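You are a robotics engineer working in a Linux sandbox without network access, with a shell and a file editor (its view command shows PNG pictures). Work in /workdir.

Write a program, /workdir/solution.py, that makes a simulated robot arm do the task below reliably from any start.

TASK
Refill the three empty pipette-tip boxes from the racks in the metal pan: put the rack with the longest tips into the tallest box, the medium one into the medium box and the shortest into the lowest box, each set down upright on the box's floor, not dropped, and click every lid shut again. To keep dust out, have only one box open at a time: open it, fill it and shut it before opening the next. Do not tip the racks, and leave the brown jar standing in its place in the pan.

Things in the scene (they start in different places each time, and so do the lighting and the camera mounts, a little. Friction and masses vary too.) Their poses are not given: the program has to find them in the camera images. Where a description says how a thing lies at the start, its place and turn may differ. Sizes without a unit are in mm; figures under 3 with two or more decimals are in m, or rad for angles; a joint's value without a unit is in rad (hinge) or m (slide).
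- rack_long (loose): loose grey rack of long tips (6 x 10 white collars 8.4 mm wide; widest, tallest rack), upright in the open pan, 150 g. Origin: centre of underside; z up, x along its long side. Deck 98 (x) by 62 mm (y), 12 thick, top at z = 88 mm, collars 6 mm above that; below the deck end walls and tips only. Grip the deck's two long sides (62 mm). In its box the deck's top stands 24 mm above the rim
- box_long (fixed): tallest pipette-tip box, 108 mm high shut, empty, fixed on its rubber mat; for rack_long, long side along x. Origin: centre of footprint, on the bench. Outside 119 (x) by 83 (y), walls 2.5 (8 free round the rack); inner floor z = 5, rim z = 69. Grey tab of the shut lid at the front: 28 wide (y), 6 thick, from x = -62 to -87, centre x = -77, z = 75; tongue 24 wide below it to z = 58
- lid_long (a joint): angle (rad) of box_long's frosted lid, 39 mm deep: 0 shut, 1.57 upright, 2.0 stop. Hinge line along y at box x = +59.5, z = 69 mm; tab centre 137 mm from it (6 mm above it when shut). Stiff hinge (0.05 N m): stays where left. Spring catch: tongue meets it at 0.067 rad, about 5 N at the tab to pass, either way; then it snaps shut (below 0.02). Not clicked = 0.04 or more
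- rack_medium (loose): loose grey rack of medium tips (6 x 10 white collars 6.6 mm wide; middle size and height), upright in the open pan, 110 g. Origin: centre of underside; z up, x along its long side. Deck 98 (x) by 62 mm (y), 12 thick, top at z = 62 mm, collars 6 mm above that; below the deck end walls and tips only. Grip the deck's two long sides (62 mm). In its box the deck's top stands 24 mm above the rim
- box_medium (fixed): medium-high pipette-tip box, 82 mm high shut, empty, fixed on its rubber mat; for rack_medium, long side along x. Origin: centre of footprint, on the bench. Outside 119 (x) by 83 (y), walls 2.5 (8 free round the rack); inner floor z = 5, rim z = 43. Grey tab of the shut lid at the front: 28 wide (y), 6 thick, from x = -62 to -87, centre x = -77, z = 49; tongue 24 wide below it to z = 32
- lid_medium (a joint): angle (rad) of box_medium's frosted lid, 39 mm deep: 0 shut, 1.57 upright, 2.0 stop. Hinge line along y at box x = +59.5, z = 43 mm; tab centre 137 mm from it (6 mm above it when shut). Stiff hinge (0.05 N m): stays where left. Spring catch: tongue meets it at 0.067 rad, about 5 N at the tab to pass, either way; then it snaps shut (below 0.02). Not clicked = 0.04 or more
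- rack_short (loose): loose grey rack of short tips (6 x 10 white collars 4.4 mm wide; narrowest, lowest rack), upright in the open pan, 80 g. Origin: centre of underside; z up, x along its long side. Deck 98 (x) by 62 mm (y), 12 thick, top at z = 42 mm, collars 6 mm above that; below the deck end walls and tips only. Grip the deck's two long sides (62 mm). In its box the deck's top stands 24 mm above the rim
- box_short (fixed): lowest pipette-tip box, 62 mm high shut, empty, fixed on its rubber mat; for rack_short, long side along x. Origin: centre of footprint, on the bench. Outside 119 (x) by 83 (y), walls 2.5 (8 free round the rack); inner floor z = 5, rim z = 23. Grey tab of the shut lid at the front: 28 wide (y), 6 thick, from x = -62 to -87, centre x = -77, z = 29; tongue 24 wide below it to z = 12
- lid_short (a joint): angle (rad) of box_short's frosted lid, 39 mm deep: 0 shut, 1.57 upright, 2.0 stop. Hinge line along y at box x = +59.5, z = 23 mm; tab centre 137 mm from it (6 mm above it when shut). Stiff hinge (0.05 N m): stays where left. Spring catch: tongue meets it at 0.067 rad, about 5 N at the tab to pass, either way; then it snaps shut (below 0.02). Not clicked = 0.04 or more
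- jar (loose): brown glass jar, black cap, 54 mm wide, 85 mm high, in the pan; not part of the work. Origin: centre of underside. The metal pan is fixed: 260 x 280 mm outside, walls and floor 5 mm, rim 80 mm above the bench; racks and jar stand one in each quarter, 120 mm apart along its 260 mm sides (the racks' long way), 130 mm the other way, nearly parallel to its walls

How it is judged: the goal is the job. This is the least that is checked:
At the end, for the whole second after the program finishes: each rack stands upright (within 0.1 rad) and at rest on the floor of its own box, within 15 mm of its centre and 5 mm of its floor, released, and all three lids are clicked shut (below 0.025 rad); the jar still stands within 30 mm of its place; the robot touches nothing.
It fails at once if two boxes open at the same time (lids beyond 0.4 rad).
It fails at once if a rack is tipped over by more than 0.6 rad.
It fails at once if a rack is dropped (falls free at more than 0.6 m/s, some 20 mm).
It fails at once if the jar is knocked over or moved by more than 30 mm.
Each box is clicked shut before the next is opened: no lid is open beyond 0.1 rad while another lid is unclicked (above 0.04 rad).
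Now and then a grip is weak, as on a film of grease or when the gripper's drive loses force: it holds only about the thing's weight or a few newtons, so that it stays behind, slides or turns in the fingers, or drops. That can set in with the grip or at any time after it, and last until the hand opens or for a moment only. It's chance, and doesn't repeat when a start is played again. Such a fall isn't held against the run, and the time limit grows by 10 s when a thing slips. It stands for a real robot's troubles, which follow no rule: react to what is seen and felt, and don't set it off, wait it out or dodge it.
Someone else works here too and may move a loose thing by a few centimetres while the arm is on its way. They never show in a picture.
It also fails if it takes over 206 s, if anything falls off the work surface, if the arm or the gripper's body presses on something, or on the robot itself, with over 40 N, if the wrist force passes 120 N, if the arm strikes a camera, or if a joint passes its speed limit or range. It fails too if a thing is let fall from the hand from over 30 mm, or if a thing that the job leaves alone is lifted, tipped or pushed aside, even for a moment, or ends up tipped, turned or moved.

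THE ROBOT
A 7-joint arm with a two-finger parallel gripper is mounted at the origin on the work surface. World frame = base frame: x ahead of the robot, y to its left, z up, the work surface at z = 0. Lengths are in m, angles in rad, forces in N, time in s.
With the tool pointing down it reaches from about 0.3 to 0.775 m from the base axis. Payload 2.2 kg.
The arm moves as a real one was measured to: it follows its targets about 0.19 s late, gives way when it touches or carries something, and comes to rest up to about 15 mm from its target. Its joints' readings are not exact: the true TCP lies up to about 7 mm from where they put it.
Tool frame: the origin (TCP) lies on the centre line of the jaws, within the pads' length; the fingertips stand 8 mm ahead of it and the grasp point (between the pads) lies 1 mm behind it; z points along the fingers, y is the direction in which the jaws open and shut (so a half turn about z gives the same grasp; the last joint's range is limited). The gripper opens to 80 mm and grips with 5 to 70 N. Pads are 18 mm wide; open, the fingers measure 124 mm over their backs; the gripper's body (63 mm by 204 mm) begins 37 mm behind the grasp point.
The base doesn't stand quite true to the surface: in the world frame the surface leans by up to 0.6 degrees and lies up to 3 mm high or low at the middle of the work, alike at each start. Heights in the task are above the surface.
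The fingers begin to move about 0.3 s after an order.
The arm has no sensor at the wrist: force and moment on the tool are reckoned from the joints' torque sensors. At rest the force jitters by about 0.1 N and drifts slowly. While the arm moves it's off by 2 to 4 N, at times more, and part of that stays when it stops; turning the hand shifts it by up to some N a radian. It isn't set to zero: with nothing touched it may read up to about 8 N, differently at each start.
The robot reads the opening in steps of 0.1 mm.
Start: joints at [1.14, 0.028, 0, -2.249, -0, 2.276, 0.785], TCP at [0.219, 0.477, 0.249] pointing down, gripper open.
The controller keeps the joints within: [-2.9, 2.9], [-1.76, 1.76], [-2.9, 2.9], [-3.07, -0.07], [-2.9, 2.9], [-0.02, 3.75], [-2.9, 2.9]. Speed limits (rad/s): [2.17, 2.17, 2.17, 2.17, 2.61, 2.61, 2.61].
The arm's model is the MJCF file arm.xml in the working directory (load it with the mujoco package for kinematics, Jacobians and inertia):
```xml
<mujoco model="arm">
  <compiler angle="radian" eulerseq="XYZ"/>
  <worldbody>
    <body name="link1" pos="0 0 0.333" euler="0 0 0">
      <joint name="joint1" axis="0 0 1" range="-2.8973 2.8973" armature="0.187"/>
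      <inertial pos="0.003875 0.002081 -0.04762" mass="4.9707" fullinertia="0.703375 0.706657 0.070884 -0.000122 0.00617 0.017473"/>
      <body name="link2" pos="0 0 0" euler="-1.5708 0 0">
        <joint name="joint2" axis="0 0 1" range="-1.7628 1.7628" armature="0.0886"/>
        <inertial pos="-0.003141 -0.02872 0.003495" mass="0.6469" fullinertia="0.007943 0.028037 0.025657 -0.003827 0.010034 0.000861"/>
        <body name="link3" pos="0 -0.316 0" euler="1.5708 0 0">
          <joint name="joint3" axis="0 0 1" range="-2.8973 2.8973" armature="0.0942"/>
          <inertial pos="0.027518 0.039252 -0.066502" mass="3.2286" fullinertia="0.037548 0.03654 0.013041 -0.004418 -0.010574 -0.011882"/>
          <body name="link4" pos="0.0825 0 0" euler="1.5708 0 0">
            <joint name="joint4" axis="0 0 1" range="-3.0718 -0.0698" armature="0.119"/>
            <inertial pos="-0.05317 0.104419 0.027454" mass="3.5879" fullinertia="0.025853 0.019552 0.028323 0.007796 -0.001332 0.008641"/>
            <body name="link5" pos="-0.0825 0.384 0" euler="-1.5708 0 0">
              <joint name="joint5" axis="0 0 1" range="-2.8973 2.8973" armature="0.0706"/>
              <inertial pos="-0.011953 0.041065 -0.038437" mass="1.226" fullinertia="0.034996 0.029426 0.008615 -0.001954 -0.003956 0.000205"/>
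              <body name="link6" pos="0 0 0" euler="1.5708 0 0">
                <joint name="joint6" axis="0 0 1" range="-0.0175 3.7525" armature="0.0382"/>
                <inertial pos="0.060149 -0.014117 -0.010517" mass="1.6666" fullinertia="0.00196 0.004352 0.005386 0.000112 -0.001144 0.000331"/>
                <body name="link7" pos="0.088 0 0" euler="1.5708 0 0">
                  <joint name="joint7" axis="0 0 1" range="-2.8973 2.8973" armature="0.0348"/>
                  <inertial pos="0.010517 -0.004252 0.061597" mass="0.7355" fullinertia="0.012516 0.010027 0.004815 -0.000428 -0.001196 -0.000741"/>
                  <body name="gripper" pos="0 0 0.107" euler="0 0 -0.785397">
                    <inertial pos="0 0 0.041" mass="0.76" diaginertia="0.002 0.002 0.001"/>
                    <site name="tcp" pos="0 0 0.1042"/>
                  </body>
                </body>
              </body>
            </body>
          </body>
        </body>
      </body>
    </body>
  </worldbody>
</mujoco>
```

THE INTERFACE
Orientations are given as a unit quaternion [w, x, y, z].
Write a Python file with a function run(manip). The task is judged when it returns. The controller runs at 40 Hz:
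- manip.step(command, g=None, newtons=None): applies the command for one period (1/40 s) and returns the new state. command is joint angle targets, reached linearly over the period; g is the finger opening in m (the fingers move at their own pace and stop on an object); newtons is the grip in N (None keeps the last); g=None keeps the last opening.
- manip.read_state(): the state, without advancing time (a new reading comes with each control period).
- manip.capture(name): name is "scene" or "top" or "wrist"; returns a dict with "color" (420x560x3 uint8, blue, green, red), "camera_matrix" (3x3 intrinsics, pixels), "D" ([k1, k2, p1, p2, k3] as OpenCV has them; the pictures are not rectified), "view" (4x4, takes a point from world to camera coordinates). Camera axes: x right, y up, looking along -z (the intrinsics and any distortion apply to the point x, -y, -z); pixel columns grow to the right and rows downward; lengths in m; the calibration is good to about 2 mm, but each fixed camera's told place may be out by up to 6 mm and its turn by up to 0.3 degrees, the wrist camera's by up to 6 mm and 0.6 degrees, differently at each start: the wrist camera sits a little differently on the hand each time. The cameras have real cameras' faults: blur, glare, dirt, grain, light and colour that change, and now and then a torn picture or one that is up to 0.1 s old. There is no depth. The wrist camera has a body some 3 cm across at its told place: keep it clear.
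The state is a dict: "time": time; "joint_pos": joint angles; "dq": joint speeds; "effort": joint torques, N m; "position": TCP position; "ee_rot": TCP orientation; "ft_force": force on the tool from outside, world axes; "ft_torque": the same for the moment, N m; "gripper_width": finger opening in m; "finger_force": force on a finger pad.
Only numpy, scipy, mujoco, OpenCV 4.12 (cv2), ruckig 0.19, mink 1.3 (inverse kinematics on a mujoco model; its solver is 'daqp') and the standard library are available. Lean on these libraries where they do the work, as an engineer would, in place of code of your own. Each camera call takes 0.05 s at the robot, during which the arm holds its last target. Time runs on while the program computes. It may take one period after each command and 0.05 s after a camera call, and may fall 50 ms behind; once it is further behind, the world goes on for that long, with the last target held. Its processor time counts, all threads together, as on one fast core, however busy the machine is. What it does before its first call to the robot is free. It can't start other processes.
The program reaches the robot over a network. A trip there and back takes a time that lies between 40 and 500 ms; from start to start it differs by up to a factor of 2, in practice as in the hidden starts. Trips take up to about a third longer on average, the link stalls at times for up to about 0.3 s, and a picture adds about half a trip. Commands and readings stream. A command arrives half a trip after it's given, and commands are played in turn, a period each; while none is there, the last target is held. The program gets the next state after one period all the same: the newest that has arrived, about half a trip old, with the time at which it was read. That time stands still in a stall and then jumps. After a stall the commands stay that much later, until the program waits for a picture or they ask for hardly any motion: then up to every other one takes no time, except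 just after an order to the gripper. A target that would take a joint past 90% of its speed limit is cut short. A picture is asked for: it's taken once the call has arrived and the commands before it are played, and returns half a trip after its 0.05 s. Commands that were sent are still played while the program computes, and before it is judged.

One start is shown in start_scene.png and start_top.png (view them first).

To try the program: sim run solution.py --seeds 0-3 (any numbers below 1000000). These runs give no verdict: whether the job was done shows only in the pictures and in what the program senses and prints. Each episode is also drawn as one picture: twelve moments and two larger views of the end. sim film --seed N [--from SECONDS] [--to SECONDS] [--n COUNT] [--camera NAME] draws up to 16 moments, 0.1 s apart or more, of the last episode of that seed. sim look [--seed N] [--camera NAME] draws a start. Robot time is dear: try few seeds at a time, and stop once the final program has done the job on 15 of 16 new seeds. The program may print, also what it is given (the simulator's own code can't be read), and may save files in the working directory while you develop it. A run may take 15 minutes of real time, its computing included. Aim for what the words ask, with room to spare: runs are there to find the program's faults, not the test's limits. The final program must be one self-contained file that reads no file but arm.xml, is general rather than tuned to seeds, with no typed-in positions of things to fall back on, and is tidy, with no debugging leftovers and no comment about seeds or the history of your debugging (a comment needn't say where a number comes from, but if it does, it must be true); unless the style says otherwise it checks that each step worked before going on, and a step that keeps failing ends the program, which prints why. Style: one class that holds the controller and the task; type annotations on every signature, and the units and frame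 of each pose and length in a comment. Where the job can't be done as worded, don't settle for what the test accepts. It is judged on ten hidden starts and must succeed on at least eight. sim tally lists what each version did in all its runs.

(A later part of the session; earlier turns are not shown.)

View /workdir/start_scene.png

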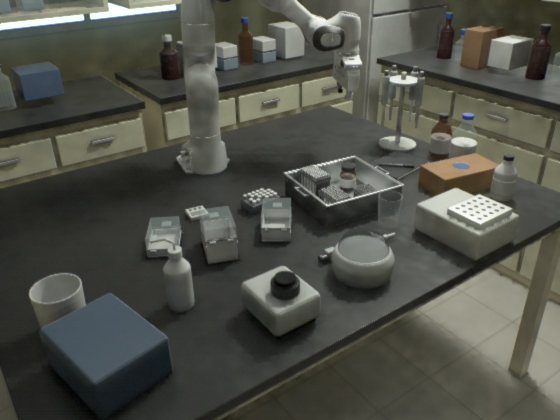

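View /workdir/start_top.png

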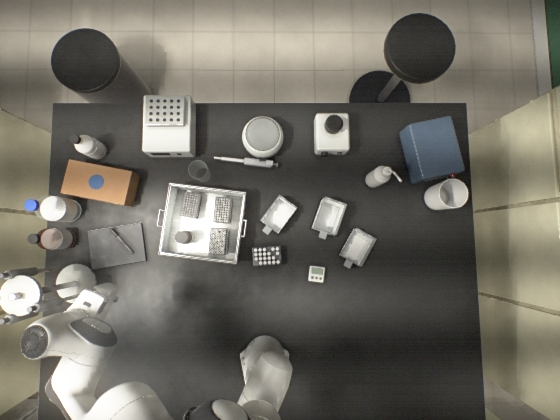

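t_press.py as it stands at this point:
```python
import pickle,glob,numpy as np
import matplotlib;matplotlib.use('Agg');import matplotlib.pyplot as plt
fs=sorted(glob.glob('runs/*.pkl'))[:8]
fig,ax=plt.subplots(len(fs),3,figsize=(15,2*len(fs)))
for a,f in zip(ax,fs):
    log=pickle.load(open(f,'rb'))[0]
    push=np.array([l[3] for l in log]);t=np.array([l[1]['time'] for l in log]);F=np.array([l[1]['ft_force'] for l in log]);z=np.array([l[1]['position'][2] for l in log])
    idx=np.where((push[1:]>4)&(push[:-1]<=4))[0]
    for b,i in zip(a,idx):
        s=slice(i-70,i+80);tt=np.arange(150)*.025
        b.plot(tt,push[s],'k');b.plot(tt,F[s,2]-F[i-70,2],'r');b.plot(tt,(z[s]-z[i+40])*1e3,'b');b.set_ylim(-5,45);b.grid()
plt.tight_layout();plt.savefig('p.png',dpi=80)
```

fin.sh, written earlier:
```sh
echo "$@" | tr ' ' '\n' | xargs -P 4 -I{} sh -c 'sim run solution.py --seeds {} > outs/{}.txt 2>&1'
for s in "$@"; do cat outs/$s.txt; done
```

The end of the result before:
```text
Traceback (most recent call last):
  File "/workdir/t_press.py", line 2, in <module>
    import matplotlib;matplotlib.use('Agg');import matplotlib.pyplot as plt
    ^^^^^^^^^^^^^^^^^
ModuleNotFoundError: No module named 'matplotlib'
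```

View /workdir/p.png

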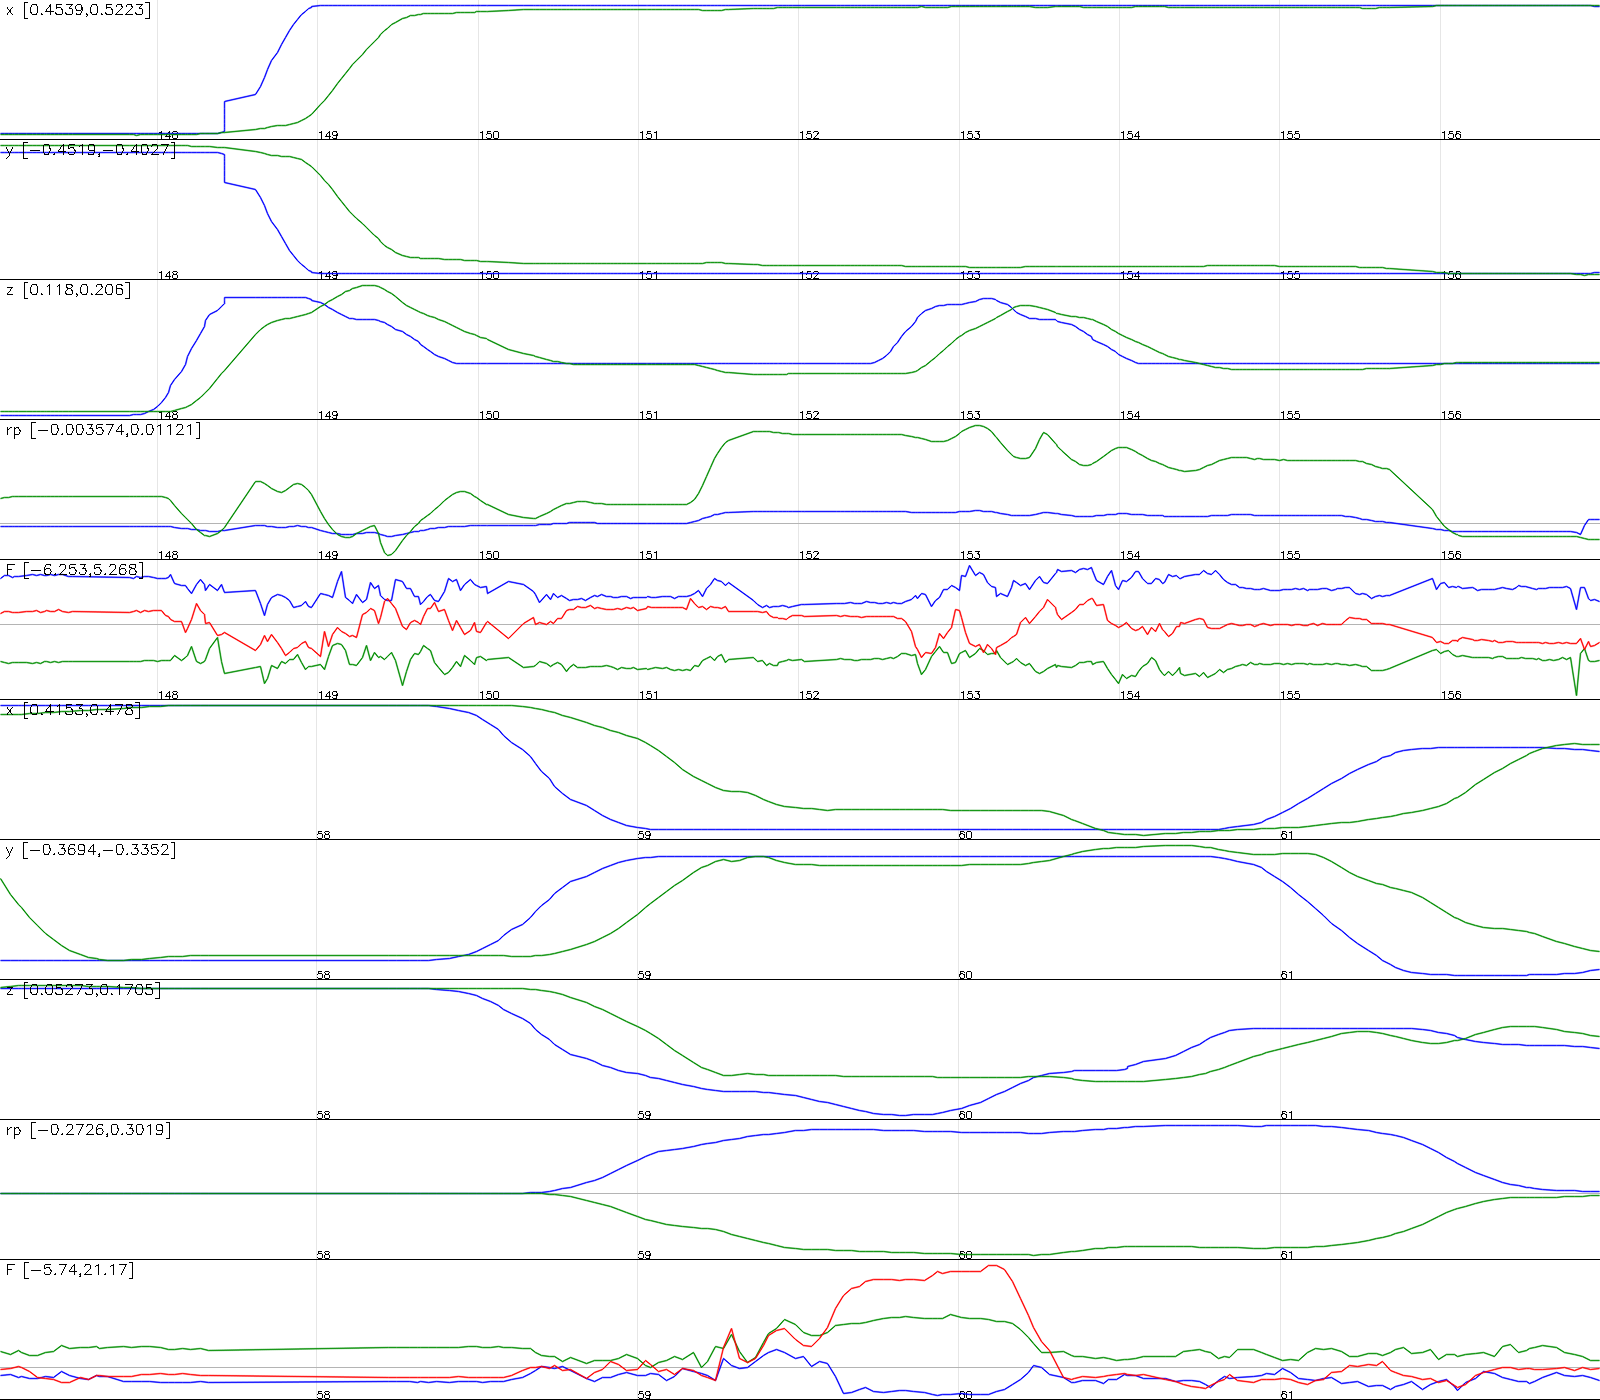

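```bash
cd /workdir && cat > t_press.py <<'E'
import pickle,glob,numpy as np
np.set_printoptions(precision=0,suppress=True,linewidth=200)
for f in sorted(glob.glob('runs/*.pkl'))[:8]:
    log=pickle.load(open(f,'rb'))[0]
    push=np.array([l[3] for l in log]);F=np.array([l[1]['ft_force'] for l in log]);z=np.array([l[1]['position'][2] for l in log])
    for i in np.where((push[1:]>4)&(push[:-1]<=4))[0]:
        s=slice(i-6,i+60,3)
        print(f,'push',push[s].max().round(),'F',F[s,2]-F[i-70,2],'dz',((z[i-6]-z[i:i+60].min())*1e3).round(1))
E
python t_press.py; sh fin.sh 208 209 210 211 212 213 214 215
```

```text
runs/33347.pkl push 22.0 F [ 7.  7.  7.  7.  7.  9. 11. 13. 14.  6. 63. 29. 21. 22. 23. 22. 23. 22. 22. 23. 20. 15.] dz 8.3
runs/33347.pkl push 25.0 F [ 7.  7.  6.  7.  7.  8. 11. 14. 11. 17.  4. 24.  4. 27. 27. 27. 27. 27. 27. 27. 27. 25.] dz 8.5
runs/33347.pkl push 25.0 F [ 5.  5.  5.  5.  6.  7.  9. 13. 13. 16.  4. 63. 12. 25. 26. 26. 27. 27. 27. 27. 27. 26.] dz 8.6
runs/36421.pkl push 19.0 F [ 5.  5.  5.  5.  5.  5.  7.  7.  2. 50. 17. 18. 19. 19. 19. 19. 19. 19. 19. 15. 10.  7.] dz 7.8
runs/36421.pkl push 20.0 F [ 6.  6.  6.  6.  6.  7.  9. 12.  5. 42.  5. 19. 20. 21. 21. 21. 21. 21. 21. 21. 16. 12.] dz 7.9
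runs/36421.pkl push 26.0 F [ 6.  6.  6.  6.  6.  6.  6.  6.  8. 11.  8.  2. 17. 23. 21. 22. 26. 26. 28. 28. 28. 28.] dz 8.0
runs/36734.pkl push 19.0 F [ 8.  8.  8.  9.  9.  9. 11. 13.  6. 27. 23. 20. 20. 20. 20. 20. 20. 20. 20. 17. 13.  8.] dz 7.5
runs/36734.pkl push 18.0 F [ 4.  4.  4.  4.  4.  6.  9.  6.  2.  3. 18. 18. 18. 18. 18. 17. 18. 18. 15. 12.  6.  3.] dz 7.6
runs/36734.pkl push 18.0 F [ 7.  7.  7.  7.  8.  7. 11.  4.  2. 25. 25. 25. 21. 21. 21. 21. 21. 21. 20. 14.  9.  5.] dz 7.7
runs/58027.pkl push 19.0 F [ 6.  6.  6.  6.  7.  7.  9. 12.  3. 38. 22. 22. 22. 22. 22. 22. 22. 22. 22. 18. 13.  9.] dz 7.7
runs/58027.pkl push 18.0 F [ 5.  5.  5.  5.  6.  6.  7.  3.  3.  3. 18. 19. 20. 20. 20. 19. 20. 20. 19. 15. 10.  4.] dz 7.8
runs/58027.pkl push 19.0 F [ 4.  4.  4.  4.  4.  5.  7.  8.  3. 51. 20. 20. 21. 20. 20. 21. 21. 21. 20. 17. 12.  8.] dz 8.0
runs/59619.pkl push 17.0 F [ 9.  9.  9.  9.  9. 11. 13.  3. 39. 23. 20. 20. 20. 20. 20. 20. 20. 18. 14.  8.  4.  1.] dz 7.4
runs/59619.pkl push 17.0 F [ 6.  6.  6.  6.  5.  7. 11.  3. 48. 19. 19. 19. 19. 19. 19. 19. 19. 19. 19.  9.  9.  5.] dz 7.8
runs/59619.pkl push 18.0 F [ 5.  5.  5.  5.  6.  6.  9.  3.  1.  3. 23. 20. 20. 20. 20. 21. 20. 21. 17. 13. 11.  6.] dz 7.9
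runs/64742.pkl push 21.0 F [ 7.  8.  8.  8.  8.  9.  9. 11. 14.  1. 49. 49. 49. 22. 22. 22. 22. 22. 23. 18. 13.  9.] dz 8.0
runs/64742.pkl push 25.0 F [ 6.  6.  6.  6.  6.  6.  7.  9.  8. 13.  3. 34. 27. 21. 22. 25. 25. 25. 25. 25. 25. 23.] dz 8.1
runs/64742.pkl push 20.0 F [ 6.  6.  6.  6.  7.  8. 11.  9.  5. 38. 23. 20. 20. 20. 20. 20. 20. 20. 20. 20. 20. 15.] dz 8.0
runs/70569.pkl push 22.0 F [ 8.  8.  8.  8.  8.  8.  8. 10. 11.  5.  7.  7.  7. 22. 23. 24. 25. 25. 25. 25. 25. 21.] dz 7.4
runs/70569.pkl push 25.0 F [ 8.  8.  8.  8.  8.  8.  8.  8. 10. 11.  6. 41. 10. 19. 19. 21. 24. 25. 25. 25. 25. 24.] dz 7.8
runs/70569.pkl push 25.0 F [ 8.  8.  8.  8.  8.  8.  8.  9. 10. 13.  6.  5. 14. 22. 23. 25. 28. 29. 29. 29. 29. 25.] dz 8.0
runs/85635.pkl push 20.0 F [ 6.  6.  6.  6.  6.  7.  8.  9.  3.  3.  1. 17. 17. 18. 18. 19. 18. 19. 19. 16. 12.  8.] dz 7.8
runs/85635.pkl push 20.0 F [ 6.  6.  6.  6.  7.  7.  9. 13.  4. 10.  2. 19. 20. 20. 20. 20. 20. 20. 19. 15. 10.  6.] dz 8.1
runs/85635.pkl push 17.0 F [ 4.  4.  4.  4.  5.  6.  9.  1. 48. 19. 18. 18. 17. 17. 17. 17. 17. 14. 10.  5.  1. -4.] dz 7.8
seed 208: ran (153.92 s, 5.33 s of it while the program computed)
  peaks (forces smoothed over 0.04 s; joint_speed as a share of its limit): {'wrist_N': 42.81, 'joint_speed': 0.6}
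  printed:
    long: box filled and shut at 59 s
    medium: box filled and shut at 105 s
    short: box filled and shut at 151 s
seed 208 drawn, picture: /workdir/pics/film_43_208.png
1 run
seed 209: ran (148.32 s, 6.01 s of it while the program computed)
  peaks (forces smoothed over 0.04 s; joint_speed as a share of its limit): {'wrist_N': 35.25, 'joint_speed': 0.67}
  printed:
    long: box filled and shut at 57 s
    medium: box filled and shut at 102 s
    short: box filled and shut at 146 s
seed 209 drawn, picture: /workdir/pics/film_42_209.png
1 run
seed 210: ran (147.15 s, 5.71 s of it while the program computed)
  peaks (forces smoothed over 0.04 s; joint_speed as a share of its limit): {'wrist_N': 29.49, 'joint_speed': 0.64}
  printed:
    long: box filled and shut at 56 s
    medium: box filled and shut at 101 s
    short: box filled and shut at 145 s
seed 210 drawn, picture: /workdir/pics/film_41_210.png
1 run
seed 211: ran (163.02 s, 6.01 s of it while the program computed)
  peaks (forces smoothed over 0.04 s; joint_speed as a share of its limit): {'wrist_N': 32.99, 'joint_speed': 0.62}
  printed:
    long: box filled and shut at 60 s
    medium: the rack is not in its box yet, trying again
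    medium: box filled and shut at 115 s
    short: box filled and shut at 160 s
seed 211 drawn, picture: /workdir/pics/film_44_211.png
1 run
seed 212: ran (165.71 s, 6.3 s of it while the program computed)
  peaks (forces smoothed over 0.04 s; joint_speed as a share of its limit): {'wrist_N': 34.46, 'joint_speed': 0.59}
  printed:
    long: box filled and shut at 59 s
    medium: box filled and shut at 105 s
    short: the rack is not in its box yet, trying again
    short: box filled and shut at 163 s
seed 212 drawn, picture: /workdir/pics/film_45_212.png
1 run
seed 213: ran (148.77 s, 4.73 s of it while the program computed)
  peaks (forces smoothed over 0.04 s; joint_speed as a share of its limit): {'wrist_N': 38.11, 'joint_speed': 0.61}
  printed:
    long: box filled and shut at 57 s
    medium: box filled and shut at 102 s
    short: box filled and shut at 146 s
seed 213 drawn, picture: /workdir/pics/film_46_213.png
1 run
seed 214: ran (155.66 s, 4.99 s of it while the program computed)
  peaks (forces smoothed over 0.04 s; joint_speed as a share of its limit): {'wrist_N': 33.32, 'joint_speed': 0.59}
  printed:
    long: box filled and shut at 57 s
    medium: box filled and shut at 98 s
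    short: the rack is not in its box yet, trying again
    short: box filled and shut at 153 s
seed 214 drawn, picture: /workdir/pics/film_47_214.png
1 run
seed 215: ran (151.73 s, 4.53 s of it while the program computed)
  peaks (forces smoothed over 0.04 s; joint_speed as a share of its limit): {'wrist_N': 35.84, 'joint_speed': 0.6}
  printed:
    long: box filled and shut at 58 s
    medium: box filled and shut at 103 s
    short: box filled and shut at 149 s
seed 215 drawn, picture: /workdir/pics/film_48_215.png
1 run
```

```bash
cd /workdir && python - <<'E'
import cv2,glob,numpy as np
for name,ss in (('e1.png',range(200,208)),('e2.png',range(208,216))):
    T=[]
    for s in ss:
        im=cv2.imread(glob.glob(f'pics/film_*_{s}.png')[0])
        w=cv2.resize(im[675:,:600],(440,330));t=cv2.resize(im[675+110:675+335,720:1080],(528,330),interpolation=cv2.INTER_CUBIC)
        x=np.hstack([w,t]);cv2.putText(x,str(s),(10,320),0,1,(0,0,255),2);T.append(x)
    cv2.imwrite(name,np.vstack([np.hstack(T[i:i+2]) for i in range(0,8,2)]))
E
sim film --seed 211 --from 76 --to 100 --n 16 --camera wrist; sim film --seed 212 --from 120 --to 146 --n 16 --camera wrist;  sim film --seed 214 --from 114 --to 138 --n 16 --camera wrist; sim tally | tail -2
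```

View /workdir/e1.png

View /workdir/e2.png

```text
picture: /workdir/pics/part_1_211.png
picture: /workdir/pics/part_2_212.png
picture: /workdir/pics/part_3_214.png
version 10, dev.py: 8 runs, on seeds 0,11,104-109; peak wrist force 39 N, highest fall 0 mm, largest shift of a thing to be left alone 0 mm
version 11, solution.py as it stands: 16 runs, on seeds 200-215; peak wrist force 47 N, highest fall 0 mm, largest shift of a thing to be left alone 0 mm
```

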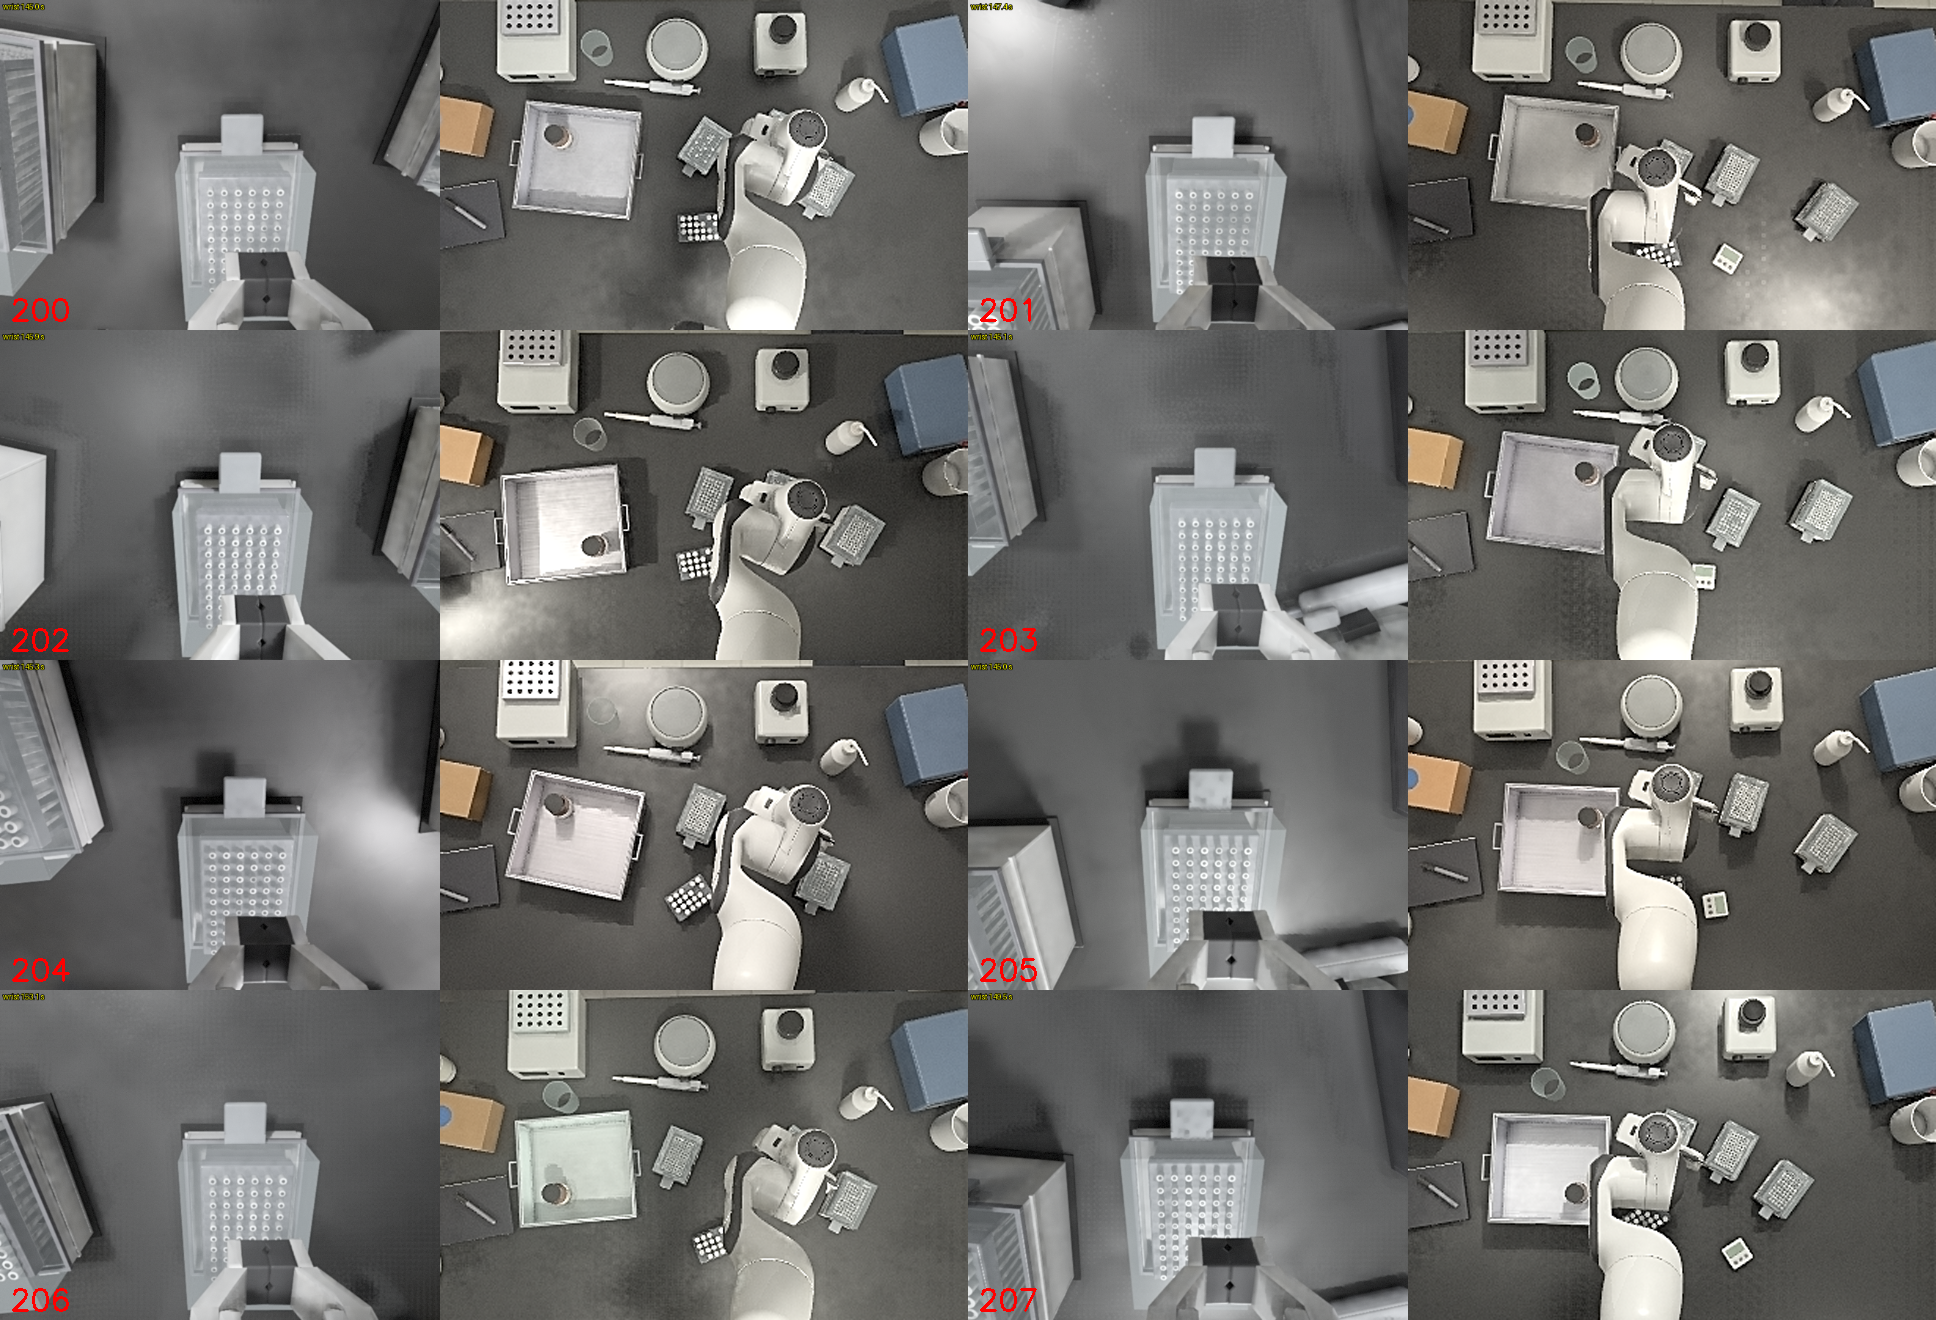

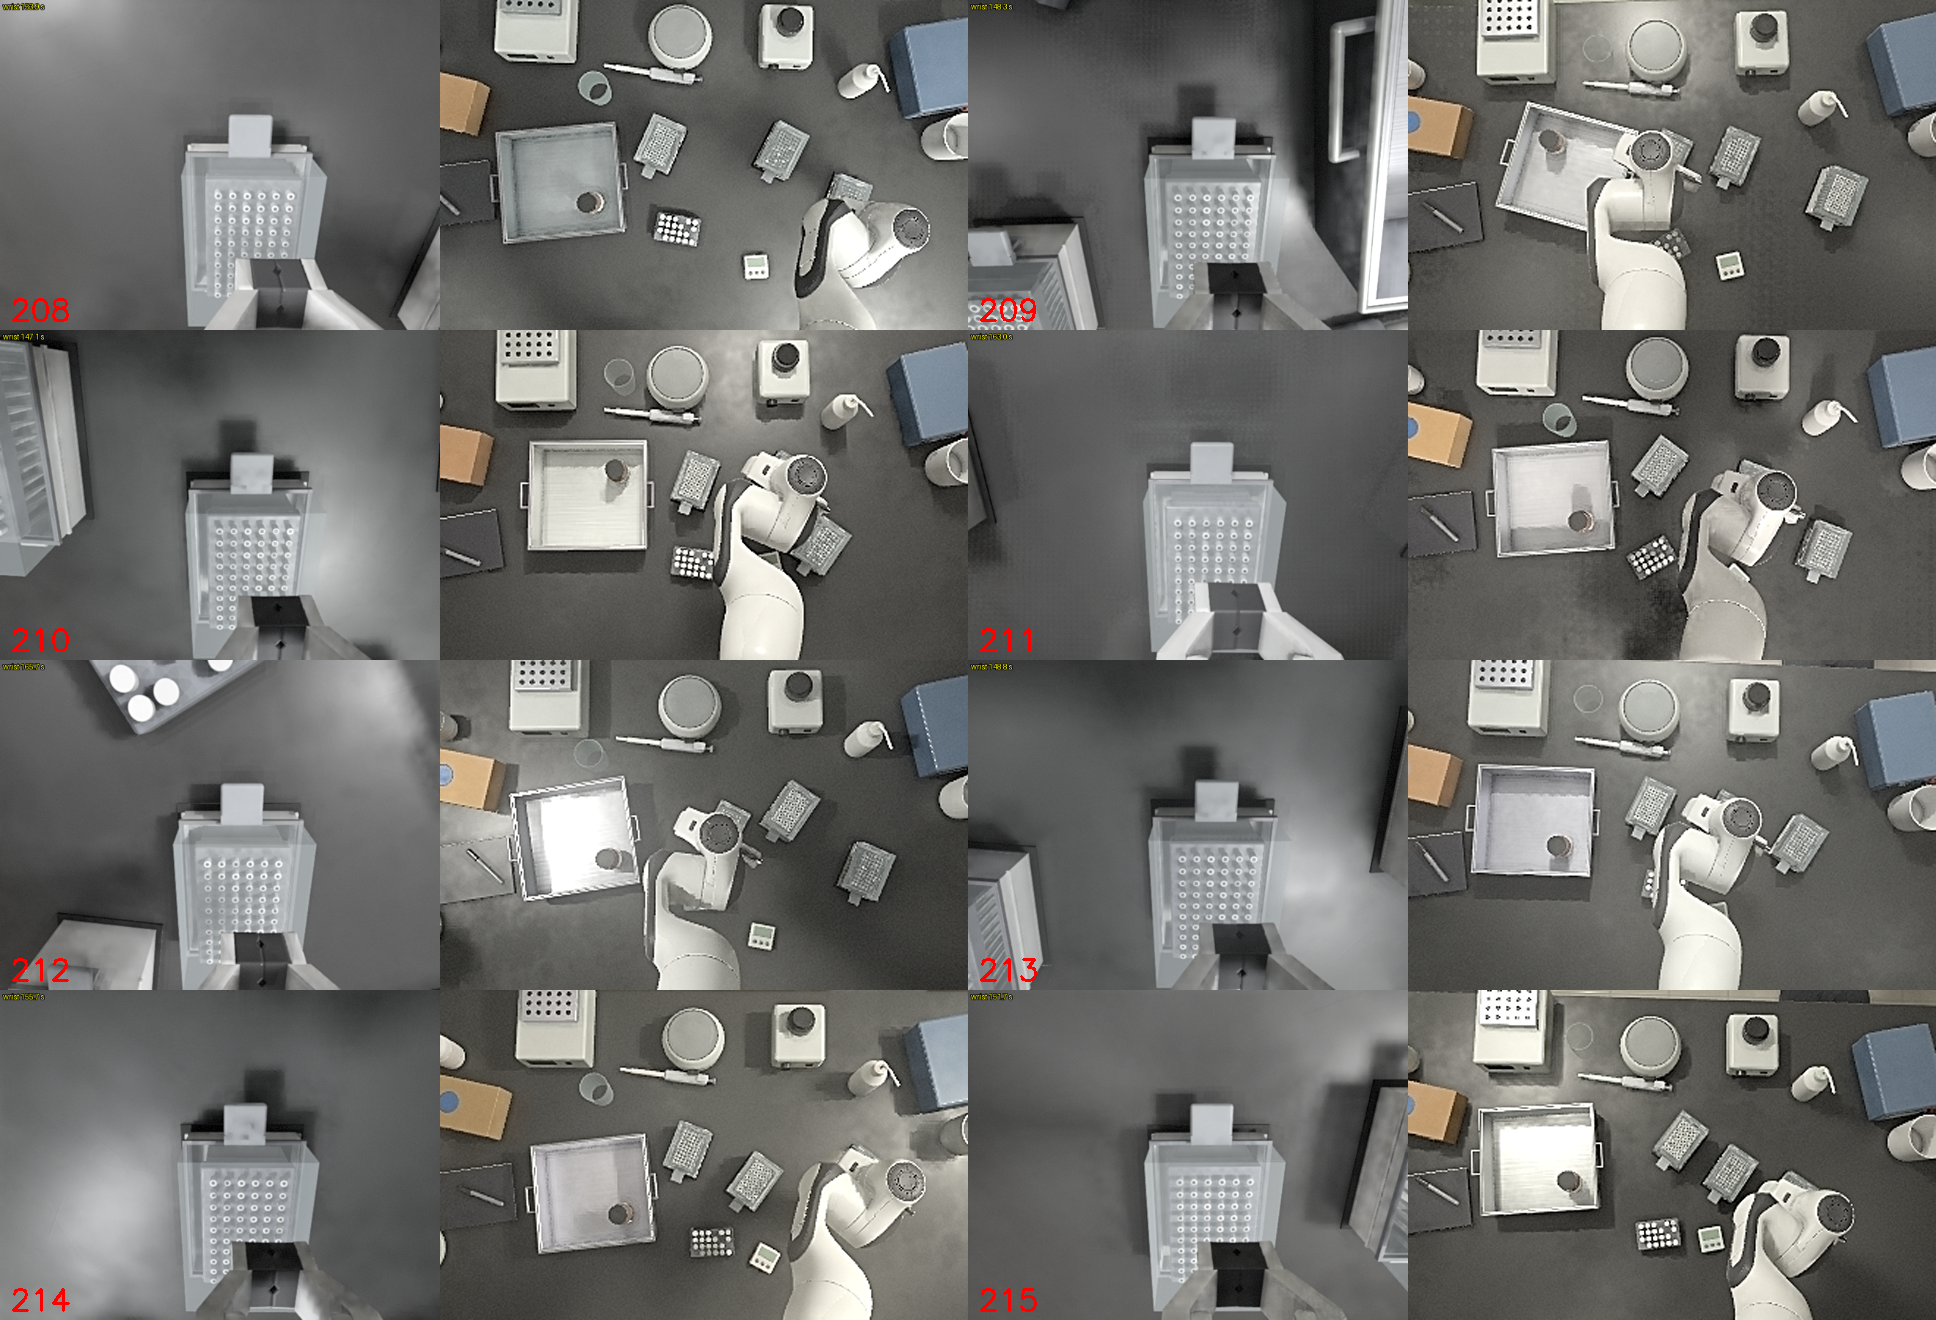

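View /workdir/pics/part_1_211.png

View /workdir/pics/part_2_212.png

View /workdir/pics/part_3_214.png

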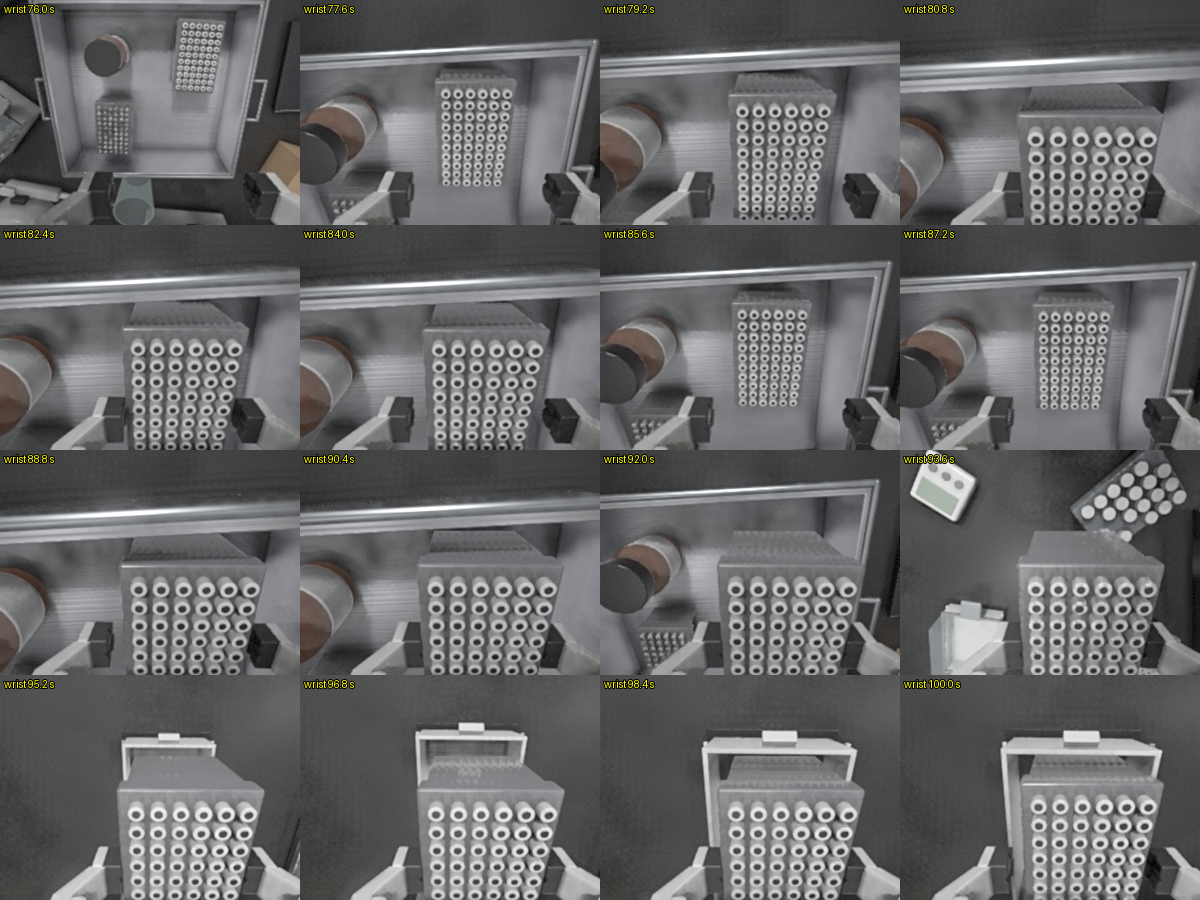

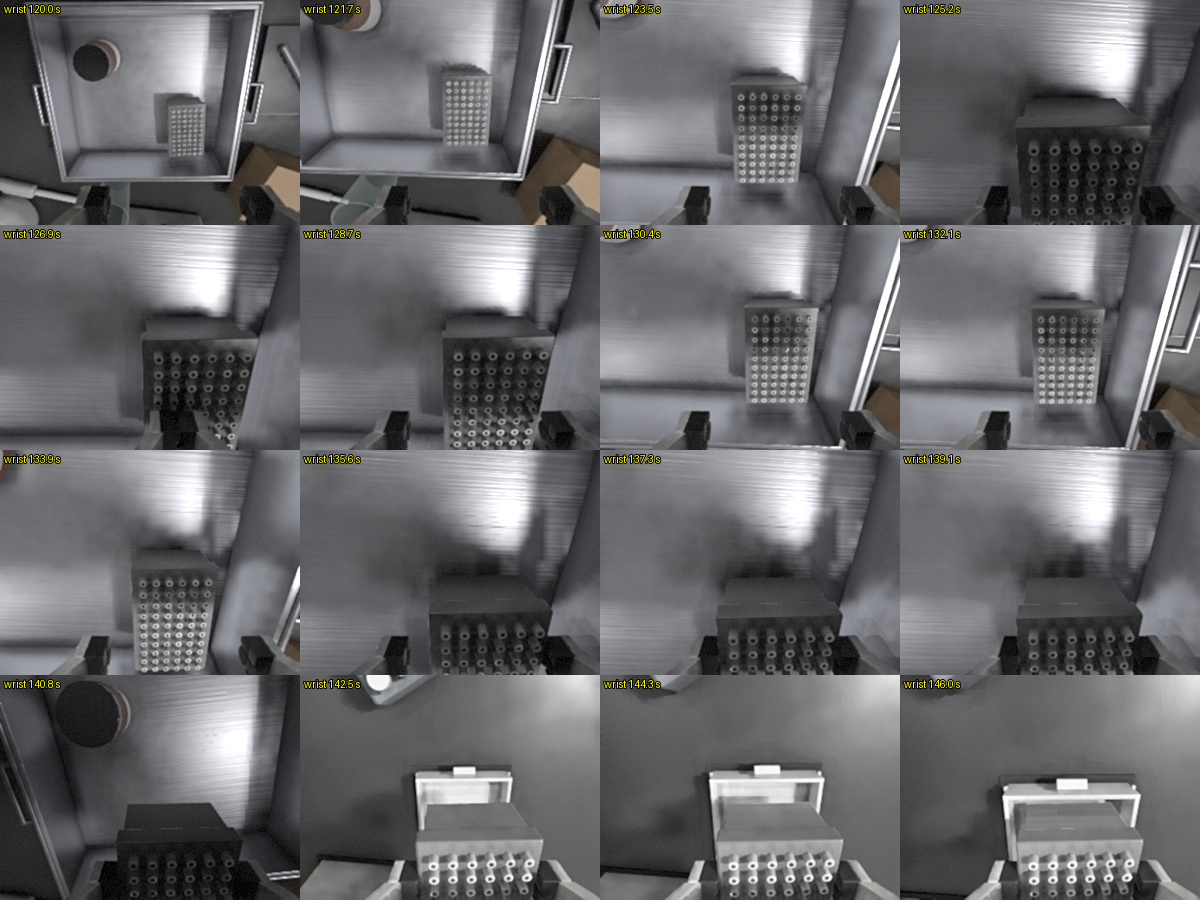

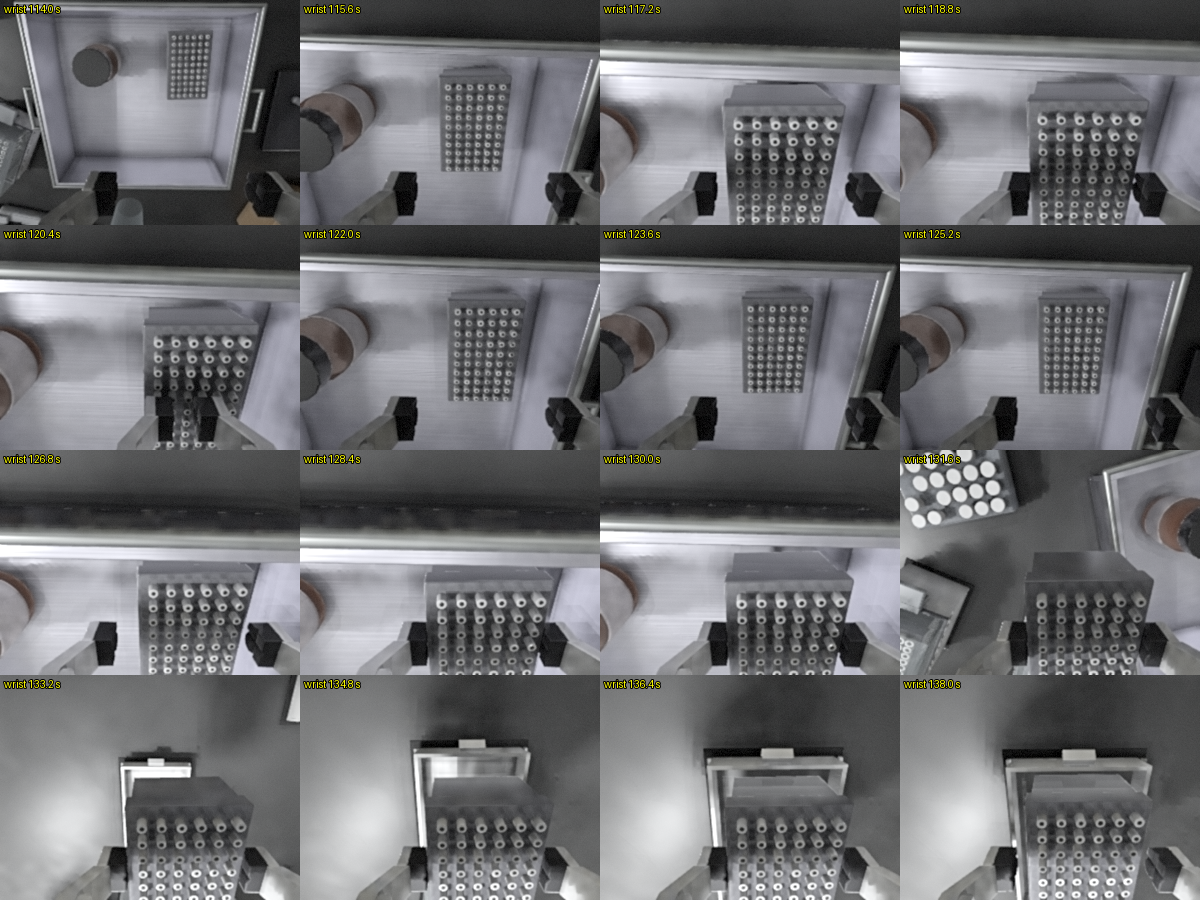

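```bash
cd /workdir && sim film --seed 212 --from 124.6 --to 127.6 --n 16 --camera wrist;  sim film --seed 214 --from 117.8 --to 120.8 --n 16 --camera wrist
```

View /workdir/pics/part_4_212.png

View /workdir/pics/part_5_214.png

```text
picture: /workdir/pics/part_4_212.png
picture: /workdir/pics/part_5_214.png
```

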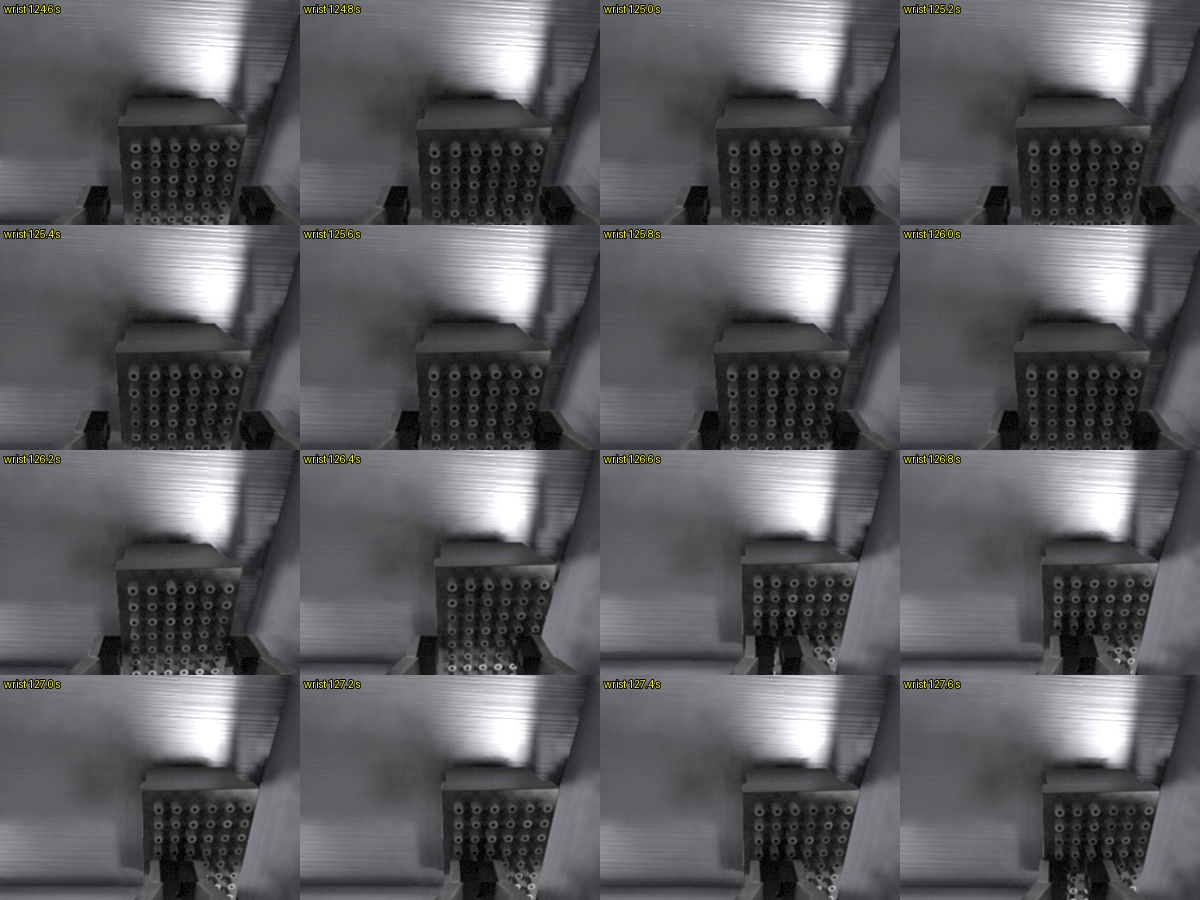

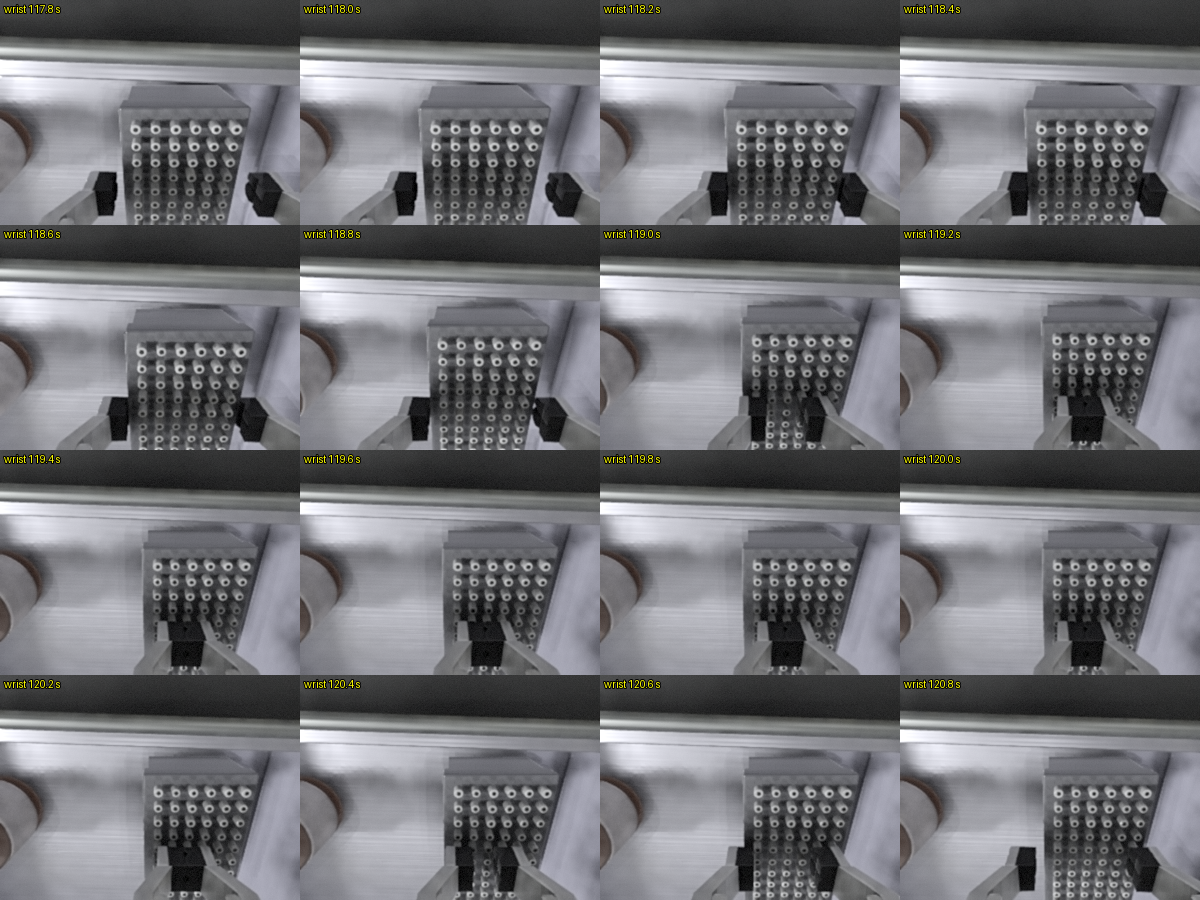

